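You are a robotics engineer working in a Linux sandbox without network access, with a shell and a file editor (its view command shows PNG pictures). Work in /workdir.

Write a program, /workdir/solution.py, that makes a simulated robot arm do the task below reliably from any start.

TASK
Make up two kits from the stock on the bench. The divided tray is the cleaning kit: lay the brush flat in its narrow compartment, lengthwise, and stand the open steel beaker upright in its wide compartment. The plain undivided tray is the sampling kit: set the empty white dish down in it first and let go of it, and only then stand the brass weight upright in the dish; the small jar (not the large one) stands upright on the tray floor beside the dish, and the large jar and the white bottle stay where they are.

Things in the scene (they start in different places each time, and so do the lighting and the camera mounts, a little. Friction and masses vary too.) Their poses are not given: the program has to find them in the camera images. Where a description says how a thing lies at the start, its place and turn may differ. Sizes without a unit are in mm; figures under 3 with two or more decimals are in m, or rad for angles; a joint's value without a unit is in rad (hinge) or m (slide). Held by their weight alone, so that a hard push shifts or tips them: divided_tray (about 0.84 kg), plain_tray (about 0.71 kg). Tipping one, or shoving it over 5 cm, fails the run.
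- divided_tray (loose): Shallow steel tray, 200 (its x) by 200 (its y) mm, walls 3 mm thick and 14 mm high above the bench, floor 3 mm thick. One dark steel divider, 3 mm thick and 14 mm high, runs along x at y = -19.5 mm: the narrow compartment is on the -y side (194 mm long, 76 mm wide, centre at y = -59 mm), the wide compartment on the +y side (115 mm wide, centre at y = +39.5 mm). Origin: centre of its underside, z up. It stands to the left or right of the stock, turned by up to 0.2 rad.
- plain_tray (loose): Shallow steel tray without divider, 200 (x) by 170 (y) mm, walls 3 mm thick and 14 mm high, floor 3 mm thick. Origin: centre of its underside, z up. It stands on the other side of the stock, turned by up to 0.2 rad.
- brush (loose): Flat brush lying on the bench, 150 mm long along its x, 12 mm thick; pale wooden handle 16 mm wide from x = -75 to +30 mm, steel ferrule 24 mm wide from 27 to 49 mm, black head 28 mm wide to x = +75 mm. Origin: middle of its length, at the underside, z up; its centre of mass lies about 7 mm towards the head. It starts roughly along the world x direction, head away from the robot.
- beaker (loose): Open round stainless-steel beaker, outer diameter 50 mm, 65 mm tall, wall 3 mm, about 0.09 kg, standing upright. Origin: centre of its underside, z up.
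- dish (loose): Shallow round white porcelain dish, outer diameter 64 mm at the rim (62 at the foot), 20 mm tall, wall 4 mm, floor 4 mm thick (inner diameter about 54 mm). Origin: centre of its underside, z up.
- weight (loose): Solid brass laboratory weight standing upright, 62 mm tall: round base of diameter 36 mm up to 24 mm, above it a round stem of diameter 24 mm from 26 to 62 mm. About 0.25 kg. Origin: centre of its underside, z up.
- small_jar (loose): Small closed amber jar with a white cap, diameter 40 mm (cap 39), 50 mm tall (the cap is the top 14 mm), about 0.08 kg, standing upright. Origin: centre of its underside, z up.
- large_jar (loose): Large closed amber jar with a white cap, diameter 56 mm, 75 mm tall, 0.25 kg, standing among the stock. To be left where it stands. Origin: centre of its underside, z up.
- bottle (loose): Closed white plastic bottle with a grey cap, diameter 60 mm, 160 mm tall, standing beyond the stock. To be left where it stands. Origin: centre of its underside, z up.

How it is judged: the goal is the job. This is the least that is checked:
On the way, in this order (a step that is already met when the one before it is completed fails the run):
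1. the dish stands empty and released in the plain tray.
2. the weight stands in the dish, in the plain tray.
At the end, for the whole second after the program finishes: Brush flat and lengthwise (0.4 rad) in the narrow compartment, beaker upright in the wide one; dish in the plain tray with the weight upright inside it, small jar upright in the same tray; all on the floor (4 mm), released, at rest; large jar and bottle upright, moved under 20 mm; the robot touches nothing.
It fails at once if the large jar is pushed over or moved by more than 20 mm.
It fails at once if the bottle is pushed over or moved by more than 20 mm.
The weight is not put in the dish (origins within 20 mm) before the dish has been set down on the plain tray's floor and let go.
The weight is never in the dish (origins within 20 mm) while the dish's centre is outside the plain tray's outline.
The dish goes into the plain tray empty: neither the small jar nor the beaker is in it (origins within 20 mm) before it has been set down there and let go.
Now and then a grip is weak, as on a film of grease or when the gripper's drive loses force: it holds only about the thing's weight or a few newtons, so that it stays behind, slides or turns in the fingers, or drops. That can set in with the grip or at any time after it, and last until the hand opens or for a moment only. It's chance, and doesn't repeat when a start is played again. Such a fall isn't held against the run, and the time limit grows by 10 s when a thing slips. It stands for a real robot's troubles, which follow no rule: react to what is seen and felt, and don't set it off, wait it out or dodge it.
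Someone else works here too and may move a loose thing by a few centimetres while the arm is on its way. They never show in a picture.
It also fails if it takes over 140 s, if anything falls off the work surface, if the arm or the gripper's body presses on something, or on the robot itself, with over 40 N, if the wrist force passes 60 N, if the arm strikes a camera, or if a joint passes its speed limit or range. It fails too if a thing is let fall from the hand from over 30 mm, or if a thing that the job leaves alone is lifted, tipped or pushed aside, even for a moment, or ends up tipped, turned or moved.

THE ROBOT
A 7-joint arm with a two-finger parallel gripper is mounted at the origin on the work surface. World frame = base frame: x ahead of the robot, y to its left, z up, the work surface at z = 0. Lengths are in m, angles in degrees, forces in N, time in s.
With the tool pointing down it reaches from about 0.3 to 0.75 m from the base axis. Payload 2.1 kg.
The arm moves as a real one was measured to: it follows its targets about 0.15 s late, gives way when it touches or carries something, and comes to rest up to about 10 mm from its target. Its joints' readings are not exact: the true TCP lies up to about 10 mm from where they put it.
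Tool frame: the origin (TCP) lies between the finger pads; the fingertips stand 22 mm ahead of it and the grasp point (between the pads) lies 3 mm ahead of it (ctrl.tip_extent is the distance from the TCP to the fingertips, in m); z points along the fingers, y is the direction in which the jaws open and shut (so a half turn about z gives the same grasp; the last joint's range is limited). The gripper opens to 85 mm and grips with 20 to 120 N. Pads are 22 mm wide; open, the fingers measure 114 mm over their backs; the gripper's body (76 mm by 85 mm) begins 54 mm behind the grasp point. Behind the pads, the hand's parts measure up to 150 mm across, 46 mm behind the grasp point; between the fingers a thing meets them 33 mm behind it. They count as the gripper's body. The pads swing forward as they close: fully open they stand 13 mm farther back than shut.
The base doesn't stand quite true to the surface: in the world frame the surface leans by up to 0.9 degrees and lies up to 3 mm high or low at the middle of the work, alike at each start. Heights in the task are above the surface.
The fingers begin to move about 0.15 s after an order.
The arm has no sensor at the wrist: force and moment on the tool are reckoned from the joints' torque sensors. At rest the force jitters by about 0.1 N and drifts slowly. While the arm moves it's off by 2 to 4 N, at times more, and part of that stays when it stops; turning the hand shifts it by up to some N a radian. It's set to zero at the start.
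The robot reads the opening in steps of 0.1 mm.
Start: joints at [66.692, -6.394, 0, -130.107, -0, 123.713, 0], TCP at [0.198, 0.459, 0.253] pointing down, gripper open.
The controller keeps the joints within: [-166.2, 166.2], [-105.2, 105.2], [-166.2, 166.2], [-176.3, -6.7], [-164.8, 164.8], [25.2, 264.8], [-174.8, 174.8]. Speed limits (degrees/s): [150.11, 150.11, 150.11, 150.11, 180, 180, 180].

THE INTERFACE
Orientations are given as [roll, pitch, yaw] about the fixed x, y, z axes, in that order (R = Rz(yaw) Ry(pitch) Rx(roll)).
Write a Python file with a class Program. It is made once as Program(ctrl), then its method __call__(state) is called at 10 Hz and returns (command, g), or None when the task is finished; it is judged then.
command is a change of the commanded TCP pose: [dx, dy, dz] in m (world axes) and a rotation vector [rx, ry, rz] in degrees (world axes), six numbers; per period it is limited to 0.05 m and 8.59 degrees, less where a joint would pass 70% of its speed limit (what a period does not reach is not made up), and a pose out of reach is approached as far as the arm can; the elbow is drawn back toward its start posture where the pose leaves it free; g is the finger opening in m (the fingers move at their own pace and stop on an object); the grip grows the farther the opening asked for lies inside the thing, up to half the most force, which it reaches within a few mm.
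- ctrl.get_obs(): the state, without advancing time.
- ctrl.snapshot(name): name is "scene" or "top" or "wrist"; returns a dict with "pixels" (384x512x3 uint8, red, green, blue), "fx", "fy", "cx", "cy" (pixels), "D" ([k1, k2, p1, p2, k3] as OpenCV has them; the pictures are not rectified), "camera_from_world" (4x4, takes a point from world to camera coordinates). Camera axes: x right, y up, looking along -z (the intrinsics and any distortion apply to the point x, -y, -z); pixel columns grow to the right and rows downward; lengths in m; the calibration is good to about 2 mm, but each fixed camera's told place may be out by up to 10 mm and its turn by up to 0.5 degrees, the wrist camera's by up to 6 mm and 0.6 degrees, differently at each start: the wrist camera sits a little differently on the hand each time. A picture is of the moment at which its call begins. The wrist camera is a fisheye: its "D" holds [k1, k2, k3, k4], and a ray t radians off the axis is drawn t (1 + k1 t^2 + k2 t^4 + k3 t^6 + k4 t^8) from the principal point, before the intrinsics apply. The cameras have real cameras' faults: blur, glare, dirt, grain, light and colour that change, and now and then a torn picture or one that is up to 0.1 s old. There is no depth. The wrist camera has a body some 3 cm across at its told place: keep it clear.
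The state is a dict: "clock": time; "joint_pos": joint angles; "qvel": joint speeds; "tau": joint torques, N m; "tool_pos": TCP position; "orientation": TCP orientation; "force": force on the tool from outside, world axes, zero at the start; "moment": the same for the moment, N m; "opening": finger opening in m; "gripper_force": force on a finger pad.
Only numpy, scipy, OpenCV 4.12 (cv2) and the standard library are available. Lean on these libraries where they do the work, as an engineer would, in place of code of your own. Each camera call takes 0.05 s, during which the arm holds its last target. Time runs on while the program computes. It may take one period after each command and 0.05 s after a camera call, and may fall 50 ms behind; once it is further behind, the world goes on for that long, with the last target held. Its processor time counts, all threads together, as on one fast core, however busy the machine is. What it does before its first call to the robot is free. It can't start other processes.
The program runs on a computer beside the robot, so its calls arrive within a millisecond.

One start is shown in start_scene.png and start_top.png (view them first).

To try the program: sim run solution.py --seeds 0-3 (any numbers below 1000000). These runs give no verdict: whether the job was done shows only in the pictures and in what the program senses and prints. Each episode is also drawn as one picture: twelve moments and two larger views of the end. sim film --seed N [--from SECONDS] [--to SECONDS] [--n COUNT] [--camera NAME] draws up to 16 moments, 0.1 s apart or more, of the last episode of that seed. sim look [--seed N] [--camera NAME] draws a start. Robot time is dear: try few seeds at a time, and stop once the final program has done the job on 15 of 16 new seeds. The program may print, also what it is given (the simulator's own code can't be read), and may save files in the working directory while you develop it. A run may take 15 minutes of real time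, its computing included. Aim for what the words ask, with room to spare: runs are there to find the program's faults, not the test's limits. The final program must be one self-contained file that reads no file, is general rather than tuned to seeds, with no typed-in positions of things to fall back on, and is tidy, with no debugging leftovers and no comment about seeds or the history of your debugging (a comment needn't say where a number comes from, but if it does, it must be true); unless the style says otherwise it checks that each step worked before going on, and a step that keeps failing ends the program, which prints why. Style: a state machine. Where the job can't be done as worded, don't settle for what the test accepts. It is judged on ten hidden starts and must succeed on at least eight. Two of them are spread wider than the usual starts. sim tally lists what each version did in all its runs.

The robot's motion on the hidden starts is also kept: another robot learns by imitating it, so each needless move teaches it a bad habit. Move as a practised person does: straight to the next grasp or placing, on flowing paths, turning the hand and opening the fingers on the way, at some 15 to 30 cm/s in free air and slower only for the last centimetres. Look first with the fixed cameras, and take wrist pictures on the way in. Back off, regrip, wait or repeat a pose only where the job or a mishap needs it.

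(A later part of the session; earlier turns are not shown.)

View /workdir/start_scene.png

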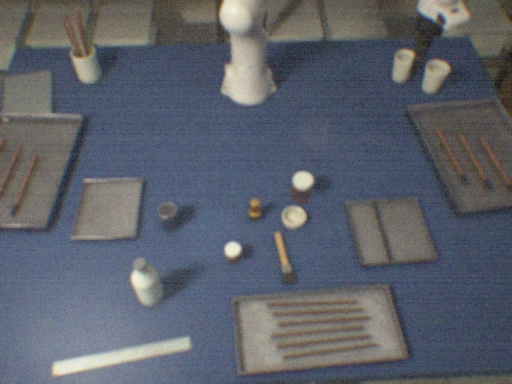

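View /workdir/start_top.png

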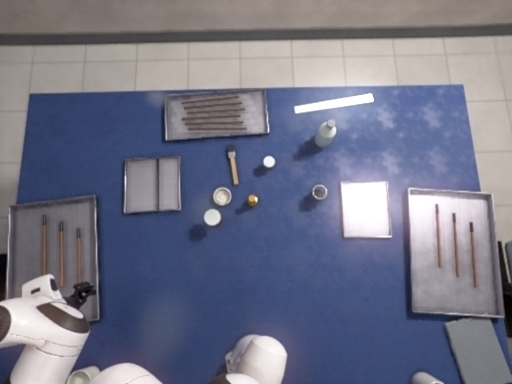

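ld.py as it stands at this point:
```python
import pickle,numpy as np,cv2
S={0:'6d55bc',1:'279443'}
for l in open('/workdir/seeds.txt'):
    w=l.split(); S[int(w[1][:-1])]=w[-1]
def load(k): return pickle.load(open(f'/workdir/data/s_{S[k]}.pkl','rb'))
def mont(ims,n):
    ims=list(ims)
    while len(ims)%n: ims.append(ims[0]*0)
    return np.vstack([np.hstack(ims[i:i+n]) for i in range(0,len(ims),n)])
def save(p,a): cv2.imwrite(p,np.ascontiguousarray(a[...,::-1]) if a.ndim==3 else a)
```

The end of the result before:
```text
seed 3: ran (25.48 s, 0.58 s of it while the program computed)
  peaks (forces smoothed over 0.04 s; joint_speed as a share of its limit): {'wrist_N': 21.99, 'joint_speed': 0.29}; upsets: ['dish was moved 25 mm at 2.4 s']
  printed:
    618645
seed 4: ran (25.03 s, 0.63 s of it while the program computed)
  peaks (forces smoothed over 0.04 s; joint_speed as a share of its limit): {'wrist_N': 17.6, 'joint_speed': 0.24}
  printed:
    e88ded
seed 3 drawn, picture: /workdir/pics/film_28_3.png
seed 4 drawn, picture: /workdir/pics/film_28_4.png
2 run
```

```bash
cd /workdir; python3 -c "
from ld import *
np.set_printoptions(precision=1,suppress=True,linewidth=200)
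for k in (3,4):
  f,log,shots=pickle.load(open(f'data/p1_{S[k]}.pkl','rb'))
  save(f'/tmp/w{k}.png',mont([s[2]['pixels'] for i,s in enumerate(shots) if not(i and i+1<len(shots) and shots[i-1][0]==s[0]==shots[i+1][0])],4))
  if k==3:
   for st,p,y,g,c in log[:135]: print('%.2f %.2f'%(st['clock'],c),p*1e3,(st['tool_pos']-p)*1e3,'%.1f'%y,st['orientation'],st['force'],g,'%.1f %.1f'%(st['opening']*1e3,st['gripper_force']))
"
```

View /tmp/w3.png

View /tmp/w4.png

View /workdir/pics/film_28_3.png

```text
0.00 0.88 [199.4 457.9 252.5] [-1.8  0.8  0.5] 66.2 [-180.     0.    66.7] [0. 0. 0.] 0.085 85.4 0.0
0.98 0.98 [204.5 455.5 251.2] [-6.9  3.2  1.8] 64.8 [-180.     0.    66.7] [-0.2 -0.2  0.1] 0.085 85.4 0.0
1.08 1.08 [212.6 451.7 249.2] [-14.7   6.8   3.8] 62.6 [-180.     0.    66.7] [-1.2  0.  -0.2] 0.085 85.0 0.0
1.18 1.18 [223.2 446.8 246.4] [-22.6  10.2   6.1] 59.8 [-180.     0.1   66.2] [-2.1 -0.6 -1.6] 0.085 85.0 0.0
1.28 1.28 [236.1 440.8 243.1] [-28.9  12.1   8.2] 56.3 [-179.9    0.3   64.7] [-1.6 -0.1 -2. ] 0.085 85.0 0.0
1.38 1.38 [250.8 433.9 239.4] [-33.9  12.9  10.1] 52.3 [-179.9    0.5   62.4] [-0.2 -1.2 -0.9] 0.085 85.0 0.0
1.48 1.48 [267.  426.4 235.2] [-38.2  13.3  11.6] 47.9 [-179.8    0.8   59.5] [-0.5 -0.9 -3. ] 0.085 85.0 0.0
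1.58 1.58 [284.3 418.3 230.8] [-41.7  14.3  12.6] 43.2 [-179.8    0.9   55.9] [-2.3  0.6 -0.4] 0.085 85.0 0.0
1.68 1.68 [302.4 409.9 226.2] [-44.3  15.3  13.1] 38.3 [-179.8    1.    51.9] [-1.7 -0.4 -1.4] 0.085 85.0 0.0
1.78 1.78 [320.8 401.4 221.5] [-46.1  15.7  13.1] 33.3 [-179.8    0.9   47.5] [-1.  -0.7 -2.5] 0.085 85.0 0.0
1.88 1.88 [339.2 392.8 216.8] [-47.2  15.2  12.7] 28.4 [-179.8    0.9   42.9] [-1.4 -1.3 -3. ] 0.085 85.0 0.0
1.98 1.98 [357.3 384.4 212.2] [-47.8  14.   12.1] 23.5 [-179.8    0.8   38. ] [ 0.6 -0.7 -2.7] 0.085 85.0 0.0
2.08 2.08 [374.6 376.3 207.7] [-47.2  12.8  12. ] 18.8 [-179.9    0.7   33.2] [-0.8 -0.9 -2.2] 0.085 85.0 0.0
2.18 2.18 [390.8 368.8 203.6] [-45.4  11.5  12. ] 14.4 [180.    0.5  28.3] [-0.6 -0.9 -2.1] 0.085 85.0 0.0
2.28 2.28 [405.5 361.9 199.8] [-42.5   9.9  11.5] 10.4 [179.8   0.4  23.6] [-1.8 -2.1 -0.7] 0.085 85.0 0.0
2.38 2.38 [418.4 355.9 196.5] [-38.6   7.8  10.5] 6.9 [179.6   0.3  19.1] [ 0.1 -2.4 -0.9] 0.085 85.0 0.0
2.48 2.48 [429.  351.  193.8] [-33.7   5.3   9.1] 4.1 [179.3   0.2  14.9] [-1.1 -3.4 -3.3] 0.085 85.0 0.0
2.58 2.58 [437.1 347.2 191.8] [-28.    2.6   7.6] 1.9 [179.1   0.1  11.1] [-0.  -0.5 -2.5] 0.085 85.0 0.0
2.68 2.68 [442.2 344.8 190.5] [-21.7  -0.1   5.8] 0.5 [179.    0.1   7.8] [-1.4 -2.3 -3. ] 0.085 85.0 0.0
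2.78 2.78 [444. 344. 190.] [-14.4  -3.    3.7] 0.0 [179.    0.1   5.1] [ 0.5 -2.8 -1.1] 0.085 85.0 0.0
2.88 2.93 [444.  344.  181.7] [-7.8 -5.4 10.2] 0.0 [179.    0.1   3.1] [ 0.1 -3.6 -0.3] 0.085 85.0 0.0
3.03 3.03 [444.  344.  161.8] [-3.2 -6.5 28.5] 0.0 [179.    0.1   1.6] [ 0.9 -1.8 -2.6] 0.085 85.0 0.0
3.13 3.13 [444.  344.  138.2] [-3.3 -6.4 49.5] 0.0 [178.9   0.2   1.2] [ 0.2 -3.7 -0.3] 0.085 85.0 0.0
3.23 3.23 [444.  344.  118.3] [-3.6 -6.  59. ] 0.0 [178.8   0.3   1.1] [-0.4 -2.2  0.9] 0.085 85.0 0.0
3.33 3.33 [444. 344. 110.] [-4.6 -6.3 45.6] 0.0 [178.6   0.5   0.9] [-0.1 -2.1 -0.6] 0.085 85.0 0.0
3.43 3.48 [444. 344. 110.] [-5.1 -6.9 19.5] 0.0 [178.4   0.6   0.7] [-0.8 -2.4 -1.8] 0.085 85.0 0.0
3.58 3.58 [444. 344. 110.] [-3.6 -6.4 -5.4] 0.0 [178.2   0.5   0.6] [-1.  -1.1 -3.7] 0.085 85.0 0.0
3.68 3.68 [444. 344. 110.] [-2.4 -5.6 -6.9] 0.0 [178.4   0.4   0.5] [-2.1 -3.4 -3.3] 0.085 85.0 0.0
3.78 3.78 [444. 344. 110.] [-0.  -3.8 -4.4] 0.0 [178.6   0.1   0.5] [-0.4 -2.2 -1.6] 0.085 85.0 0.0
3.88 3.88 [444. 344. 110.] [ 0.9 -2.9 -3.5] 0.0 [178.8   0.1   0.5] [-1.1 -1.3 -2.3] 0.085 85.0 0.0
3.98 4.03 [444.  344.  100.6] [ 0.7 -2.8  5.8] 0.0 [178.8   0.1   0.5] [-1.  -0.9 -2.4] 0.0 85.0 0.0
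4.13 4.13 [444. 344.  80.] [ 0.4 -2.5 26.3] 0.0 [178.9   0.2   0.5] [-1.1 -1.4 -1.7] 0.0 85.0 0.0
4.23 4.23 [444.  344.   59.4] [-0.5 -3.  45.8] 0.0 [178.9   0.3   0.5] [-0.6 -1.2 -0.1] 0.0 79.5 0.0
4.33 4.33 [444. 344.  50.] [-2.8 -4.8 46.5] 0.0 [178.8   0.5   0.5] [-1.9 -3.9  0.6] 0.0 65.8 0.0
4.43 4.48 [444. 344.  48.] [-4.9 -6.8 29.2] 0.0 [178.5   0.6   0.5] [-0.5 -2.5 -0.5] 0.0 51.1 0.0
4.58 4.58 [444. 344.  46.] [-5.7 -7.9  2.7] 0.0 [178.3   0.5   0.5] [-0.6 -2.7 -2.1] 0.0 27.8 0.0
4.68 4.68 [444. 344.  44.] [-4.4 -7.  -0.9] 0.0 [178.4   0.4   0.5] [-1.3 -1.3 -3.3] 0.0 11.9 0.0
4.78 4.78 [444. 344.  42.] [-2.5 -5.4  2.4] 0.0 [178.6   0.2   0.5] [-1.6 -1.6 -1.4] 0.0 0.2 0.0
4.88 4.88 [444. 344.  40.] [-1.6 -4.6  5.1] 0.0 [178.7   0.2   0.5] [-1.4 -0.7 -0.7] 0.0 0.0 0.0
4.98 4.98 [444. 344.  38.] [-1.8 -4.5  6.9] 0.0 [178.8   0.2   0.5] [-1.9 -0.7 -1.6] 0.0 0.0 0.0
5.08 5.08 [444. 344.  36.] [-2.3 -4.6  8.1] 0.0 [178.8   0.3   0.5] [ 0.5 -1.3 -1.1] 0.0 0.0 0.0
5.18 5.18 [444. 344.  34.] [-2.8 -4.8  8.2] 0.0 [178.8   0.4   0.4] [ 0.6 -1.  -2.6] 0.0 0.0 0.0
5.28 5.28 [444. 344.  32.] [-3.1 -5.   7.9] 0.0 [178.8   0.5   0.4] [ 0.3 -0.3 -2.2] 0.0 0.0 0.0
5.38 5.38 [444. 344.  30.] [-3.3 -5.   7.5] 0.0 [178.8   0.5   0.4] [ 0.3 -2.1 -1.4] 0.0 0.0 0.0
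5.48 5.48 [444. 344.  28.] [-3.5 -5.   7.4] 0.0 [178.8   0.5   0.4] [ 0.8 -2.3 -0.8] 0.0 0.0 0.0
5.58 5.58 [444. 344.  26.] [-3.6 -5.   7.5] 0.0 [178.9   0.5   0.4] [ 1.3 -1.4 -1.2] 0.0 0.0 0.0
5.68 5.68 [444. 344.  24.] [-3.8 -5.   7.6] 0.0 [178.9   0.6   0.4] [ 1.1 -2.1 -1.1] 0.0 0.0 0.0
5.78 5.78 [444. 344.  22.] [-3.9 -5.   7.7] 0.0 [178.9   0.6   0.4] [ 2.  -2.1 -0.6] 0.0 0.0 0.0
5.88 5.88 [444. 344.  20.] [-4.1 -5.1  7.8] 0.0 [179.    0.6   0.4] [ 1.1 -2.  -2.2] 0.0 0.0 0.0
5.98 5.98 [444. 344.  18.] [-4.  -5.   9.4] 0.0 [179.    0.6   0.4] [-0.6 -3.3  3.2] 0.0 0.0 2.3
6.08 6.08 [444. 344.  16.] [-4.  -5.  11.4] 0.0 [179.1   0.6   0.3] [-0.9 -2.6  4.5] 0.0 0.0 3.3
6.18 6.18 [444. 344.  14.] [-4.  -5.  13.3] 0.0 [179.1   0.6   0.3] [-0.9 -2.6  6. ] 0.0 0.0 3.8
6.28 6.28 [444. 344.  12.] [-4.  -5.  15.3] 0.0 [179.1   0.7   0.3] [-1.  -3.2  8. ] 0.0 0.0 4.7
6.38 6.38 [444. 344.  10.] [-4.1 -5.1 17.2] 0.0 [179.1   0.7   0.3] [-1.1 -3.2 10. ] 0.0 0.0 5.7
6.48 6.48 [444. 344.   8.] [-4.1 -5.1 19.2] 0.0 [179.2   0.7   0.2] [-1.7 -3.6 12.3] 0.0 0.0 6.7
6.58 6.58 [444. 344.   6.] [-4.1 -5.1 21.1] 0.0 [179.2   0.8   0.2] [-2.1 -3.7 14.6] 0.0 0.0 7.7
6.68 6.68 [444. 344.   6.] [-4.1 -5.1 21.1] 0.0 [179.2   0.8   0.2] [-2.6 -4.  17. ] 0.0 0.0 8.7
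6.78 6.78 [444. 344.   6.] [-4.1 -5.2 21. ] 0.0 [179.2   0.8   0.2] [-2.8 -4.3 18.6] 0.0 0.0 9.5
6.88 6.88 [444. 344.   6.] [-4.1 -5.2 21. ] 0.0 [179.3   0.8   0.2] [-3.1 -4.4 19.1] 0.0 0.0 9.8
6.98 6.98 [444. 344.   6.] [-4.1 -5.2 21. ] 0.0 [179.3   0.8   0.2] [-3.4 -4.6 19.6] 0.0 0.0 10.1
7.08 7.13 [444.  344.   11.8] [-4.1 -5.2 15.2] 0.0 [179.3   0.8   0.1] [-3.6 -5.  20.3] 0.0 0.0 10.3
7.23 7.23 [444.  344.   26.6] [-4.1 -5.2  0.4] 0.0 [179.3   0.9   0.1] [-3.5 -5.3 20.8] 0.0 0.0 10.6
7.33 7.33 [444.  344.   46.9] [ -4.   -5.1 -19.8] 0.0 [179.4   0.9   0.1] [-4.2 -5.7 16.1] 0.0 0.0 8.2
7.43 7.43 [444.  344.   69.1] [ -3.6  -4.7 -41.4] 0.0 [179.4   0.8   0.1] [-1.2 -3.  -0.5] 0.0 0.0 0.5
7.53 7.53 [444.  344.   89.4] [ -0.5  -1.1 -57.4] 0.0 [179.8   0.4   0.2] [ 0.5 -2.6 -3.5] 0.0 0.0 0.0
7.63 7.63 [444.  344.  104.2] [  5.1   4.7 -57.2] 0.0 [-179.4   -0.5    0.3] [-0.3 -2.  -4. ] 0.0 0.0 0.0
7.73 7.73 [444. 344. 110.] [  7.7   7.6 -39.7] 0.0 [-179.    -0.7    0.3] [ 0.2 -2.6 -3.1] 0.0 0.0 0.0
7.83 7.83 [444. 344. 110.] [  7.6   7.9 -15.9] 0.0 [-178.8   -0.7    0.3] [ 1.4 -1.5 -1.8] 0.05 0.0 0.0
7.93 7.93 [444. 344. 110.] [ 6.3  6.8 -0.2] 0.0 [-178.8   -0.6    0.3] [ 0.5 -1.3  0.5] 0.05 0.0 0.0
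8.03 8.03 [444. 344. 110.] [4.4 4.9 3.3] 0.0 [-179.    -0.4    0.3] [ 0.1 -1.7 -0.3] 0.05 5.9 0.0
8.13 8.13 [444. 344. 110.] [1.8 2.7 0.6] 0.0 [-179.2   -0.1    0.3] [-0.8 -3.2 -2.4] 0.05 20.8 0.0
8.23 8.23 [444. 344. 110.] [ 0.3  1.7 -0.8] 0.0 [-179.4    0.     0.3] [ 0.2 -2.5 -3.1] 0.05 35.7 0.0
8.33 8.33 [444. 344. 110.] [ 0.2  1.8 -0.9] 0.0 [-179.4    0.     0.3] [ 0.4 -2.5 -2.9] 0.05 49.5 0.0
8.43 8.43 [444. 344. 110.] [ 0.2  1.7 -0.9] 0.0 [-179.4    0.     0.3] [ 0.4 -2.5 -2.6] 0.05 50.0 0.0
8.53 8.53 [444. 344. 110.] [ 0.3  1.7 -0.9] 0.0 [-179.4    0.     0.3] [ 0.2 -2.4 -2.9] 0.05 50.0 0.0
8.63 8.68 [444.1 341.7 110.9] [ 0.2  4.  -1.8] 0.0 [-179.4    0.     0.3] [ 0.2 -2.1 -3.2] 0.085 50.0 0.0
8.78 8.78 [444.3 335.  113.4] [-0.  10.7 -4.3] 0.0 [-179.4    0.     0.3] [-0.  -1.8 -2.9] 0.085 50.0 0.0
8.88 8.88 [444.6 324.7 117.4] [ 0.1 20.3 -8.3] 0.0 [-179.4    0.     0.3] [-0.4 -1.4 -2.7] 0.085 55.8 0.0
8.98 8.98 [445.1 311.3 122.5] [  1.4  30.9 -13.6] 0.0 [-179.4    0.     0. ] [ 0.9 -0.9 -2.4] 0.085 70.1 0.0
9.08 9.08 [445.6 295.5 128.6] [  3.5  40.1 -19.4] 0.0 [-179.6    0.    -0.6] [-0.7  0.6 -2.4] 0.085 83.4 0.0
9.18 9.18 [446.2 277.9 135.3] [  5.6  47.  -23.5] 0.0 [-179.6   -0.    -1. ] [-0.6 -0.3 -3.4] 0.085 85.0 0.0
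9.28 9.28 [446.8 259.  142.5] [  7.2  51.2 -25.1] 0.0 [-179.6   -0.1   -1.3] [-0.2  0.3 -2.7] 0.085 85.0 0.0
9.38 9.38 [447.5 239.5 150. ] [  8.2  53.1 -25.1] 0.0 [-179.6   -0.1   -1.4] [-0.4 -0.7 -2.9] 0.085 85.0 0.0
9.48 9.48 [448.2 220.  157.5] [  8.5  53.3 -24.5] 0.0 [-179.6   -0.1   -1.5] [ 0.3 -2.1 -1.3] 0.085 85.0 0.0
9.58 9.58 [448.8 201.1 164.7] [  8.4  52.2 -23.7] 0.0 [-179.6   -0.1   -1.5] [-2.  -0.2 -2.2] 0.085 85.0 0.0
9.68 9.68 [449.4 183.5 171.4] [  8.3  49.8 -22.7] 0.0 [-179.6   -0.1   -1.6] [-0.2 -1.  -2.2] 0.085 85.0 0.0
9.78 9.78 [449.9 167.7 177.5] [  8.1  46.  -21.2] 0.0 [-179.6   -0.1   -1.6] [ 0.2 -0.5 -3.5] 0.085 85.0 0.0
9.88 9.88 [450.4 154.3 182.6] [  8.   40.7 -19. ] 0.0 [-179.6   -0.1   -1.6] [ 0.4 -1.8 -0.7] 0.085 85.0 0.0
9.98 9.98 [450.7 144.  186.6] [  7.8  34.2 -16.3] 0.0 [-179.5   -0.2   -1.5] [ 0.5 -1.5 -1.6] 0.085 85.0 0.0
10.08 10.08 [450.9 137.3 189.1] [  7.5  26.3 -12.9] 0.0 [-179.5   -0.2   -1.5] [-0.1 -1.4 -3.1] 0.085 85.0 0.0
10.18 10.18 [451. 135. 190.] [ 7.1 17.  -9. ] 0.0 [-179.4   -0.2   -1.4] [ 0.4 -2.5 -1.9] 0.085 85.0 0.0
10.28 10.33 [451.  135.  181.7] [6.7 9.  2.7] 0.0 [-179.4   -0.3   -1.4] [-0.1 -3.2 -2. ] 0.085 85.0 0.0
10.43 10.43 [451.  135.  161.8] [ 5.8  4.4 24.6] 0.0 [-179.4   -0.3   -1.3] [-1.6 -0.8 -2.8] 0.085 85.0 0.0
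10.53 10.53 [451.  135.  138.2] [ 3.   3.5 45.7] 0.0 [-179.5    0.    -1.2] [ 1.  -0.4 -1. ] 0.085 85.0 0.0
10.63 10.63 [451.  135.  118.3] [-3.2  1.6 56.5] 0.0 [-179.8    0.8   -1.1] [-0.2 -3.1 -0.4] 0.085 85.0 0.0
10.73 10.73 [451. 135. 110.] [-7.  -0.2 46.5] 0.0 [179.9   1.   -1. ] [ 0.5 -2.4 -0.6] 0.085 85.0 0.0
10.83 10.88 [451. 135. 110.] [-8.5 -1.9 22.8] 0.0 [179.5   1.1  -0.8] [-1.9 -1.4 -0.8] 0.085 85.0 0.0
10.98 10.98 [451. 135. 110.] [-6.9 -2.7 -2.8] 0.0 [179.    1.1  -0.6] [ 0.2 -1.8 -3.5] 0.085 85.0 0.0
11.08 11.08 [451. 135. 110.] [-5.3 -2.3 -6.2] 0.0 [178.9   1.   -0.6] [ 0.5 -2.2 -2.8] 0.085 85.0 0.0
11.18 11.18 [451. 135. 110.] [-2.6 -1.5 -4.2] 0.0 [179.    0.7  -0.6] [ 0.  -1.9 -1.3] 0.085 85.0 0.0
11.28 11.28 [451. 135. 110.] [-1.1 -1.2 -3.2] 0.0 [179.1   0.6  -0.6] [-1.  -2.6 -3.1] 0.085 85.0 0.0
11.38 11.43 [452.9 134.6 110.6] [-3.  -0.9 -3.8] 0.0 [179.1   0.6  -0.6] [-1.  -2.4 -3.1] 0.085 85.0 0.0
11.53 11.53 [458.3 133.5 112.2] [-8.4  0.3 -5.4] 0.0 [179.1   0.6  -0.6] [-1.5 -2.2 -3.6] 0.085 85.0 0.0
11.63 11.63 [466.7 131.8 114.9] [-16.4   1.8  -7.8] 0.0 [179.2   0.5  -0.6] [-2.1 -2.  -3.3] 0.085 85.0 0.0
11.73 11.73 [477.9 129.6 118.3] [-24.4   3.4  -9.3] 0.0 [179.3   0.2  -0.6] [-1.9 -2.5 -4. ] 0.085 85.0 0.0
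11.83 11.83 [491.5 126.9 122.5] [-30.9   4.6  -9.1] 0.0 [179.5  -0.4  -0.6] [-1.9 -1.7 -3.3] 0.085 85.0 0.0
11.93 11.93 [506.9 123.8 127.3] [-35.9   5.5  -7.9] 0.0 [179.7  -1.3  -0.7] [ 0.1 -0.  -1.3] 0.085 85.0 0.0
12.03 12.03 [524.  120.3 132.5] [-40.9   5.8  -7.6] 0.0 [179.8  -1.8  -0.7] [-2.1 -1.1 -2.3] 0.085 85.0 0.0
12.13 12.13 [542.2 116.7 138.2] [-44.9   5.9  -8.1] 0.0 [179.7  -2.1  -0.6] [-1.  -0.8 -3.5] 0.085 85.0 0.0
12.23 12.23 [561.1 112.9 144. ] [-47.7   6.2  -8.8] 0.0 [179.6  -2.2  -0.6] [ 0.3 -2.8 -2.7] 0.085 85.0 0.0
12.33 12.33 [580.5 109.  150. ] [-49.4   6.3  -9.5] 0.0 [179.5  -2.3  -0.7] [-0.2 -2.2 -2.1] 0.085 85.0 0.0
12.43 12.43 [599.9 105.1 156. ] [-50.3   6.2  -9.8] 0.0 [179.4  -2.3  -0.7] [-1.5 -1.  -2.7] 0.085 85.0 0.0
12.53 12.53 [618.8 101.3 161.8] [-50.4   5.9  -9.7] 0.0 [179.4  -2.4  -0.7] [-0.7 -0.8 -1.6] 0.085 85.0 0.0
12.63 12.63 [637.   97.7 167.5] [-49.5   5.3  -9.3] 0.0 [179.3  -2.4  -0.7] [-0.6 -2.3 -2.8] 0.085 85.0 0.0
12.73 12.73 [654.1  94.2 172.7] [-47.7   4.5  -8.8] 0.0 [179.2  -2.4  -0.7] [-1.  -2.4 -2.1] 0.085 85.0 0.0
12.83 12.83 [669.5  91.1 177.5] [-45.    3.6  -8.1] 0.0 [179.1  -2.4  -0.7] [-1.2 -1.9 -1.6] 0.085 85.0 0.0
12.93 12.93 [683.1  88.4 181.7] [-41.2   2.6  -7.2] 0.0 [178.9  -2.3  -0.7] [-0.3 -1.4 -2.5] 0.085 85.0 0.0
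13.03 13.03 [694.3  86.2 185.1] [-36.4   1.7  -6.1] 0.0 [178.9  -2.3  -0.7] [-0.9 -1.1 -2.5] 0.085 85.0 0.0
13.13 13.13 [702.7  84.5 187.8] [-30.5   0.7  -4.8] 0.0 [178.8  -2.2  -0.7] [-1.1 -2.8 -1.9] 0.085 85.0 0.0
13.23 13.23 [708.1  83.4 189.4] [-23.4  -0.5  -3.3] 0.0 [178.7  -2.   -0.7] [-0.4 -2.9 -1.9] 0.085 85.0 0.0
13.33 13.33 [710.  83. 190.] [-15.2  -2.   -1.6] 0.0 [178.7  -1.9  -0.7] [-0.9 -0.7 -3.3] 0.085 85.0 0.0
13.43 13.48 [710.   83.  181.7] [-7.7 -3.   8.1] 0.0 [178.7  -1.7  -0.7] [-0.1 -2.2 -1. ] 0.085 85.0 0.0
13.58 13.58 [710.   83.  161.8] [-1.9 -3.3 28. ] 0.0 [178.7  -1.4  -0.7] [ 0.3 -1.3 -2.8] 0.085 85.0 0.0
13.68 13.68 [710.   83.  138.2] [-1.6 -2.8 48.1] 0.0 [178.8  -1.1  -0.7] [-0.1 -1.6  0.5] 0.085 85.0 0.0
13.78 13.78 [710.   83.  118.3] [-4.3 -2.6 56.3] 0.0 [178.7  -0.2  -0.7] [-0.6 -2.2  1.9] 0.085 85.0 0.0
13.88 13.88 [710.  83. 110.] [-6.9 -2.8 43.2] 0.0 [178.6   0.8  -0.6] [-0.3 -1.7  0.6] 0.085 85.0 0.0
13.98 14.03 [710.  83. 110.] [-7.3 -3.  17.3] 0.0 [178.5   1.2  -0.6] [-0.3 -2.1 -2.6] 0.085 85.0 0.0
14.13 14.13 [710.  83. 110.] [-5.8 -3.1 -6.7] 0.0 [178.5   1.2  -0.6] [-0.7 -1.8 -3.9] 0.085 85.0 0.0
14.23 14.23 [710.  83. 110.] [-4.3 -2.8 -6.8] 0.0 [178.6   0.9  -0.6] [-0.5 -1.5 -2.6] 0.085 85.0 0.0
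14.33 14.33 [710.  83. 110.] [-1.6 -2.3 -3.7] 0.0 [178.7   0.5  -0.6] [ 0.3 -1.9 -2.4] 0.085 85.0 0.0
14.43 14.43 [710.  83. 110.] [-0.8 -2.1 -2.8] 0.0 [178.8   0.4  -0.6] [ 0.3 -3.3 -2.6] 0.085 85.0 0.0
14.53 14.58 [707.5  81.3 111.9] [ 1.7 -0.1 -4.7] 0.0 [178.9   0.4  -0.6] [-0.6 -2.4 -2.6] 0.085 85.0 0.0
14.68 14.68 [700.6  76.5 117. ] [ 8.6  4.9 -9.9] 0.0 [179.    0.5  -0.6] [-1.5 -2.  -3.3] 0.085 85.0 0.0
14.78 14.78 [690.3  69.3 124.6] [ 19.   11.5 -17.3] 0.0 [179.    0.5  -0.7] [-1.8 -2.2 -3.8] 0.085 85.0 0.0
14.88 14.88 [677.5  60.5 134. ] [ 31.   17.7 -24.9] 0.0 [179.    0.4  -0.8] [-0.3 -0.6 -2.6] 0.085 85.0 0.0
```

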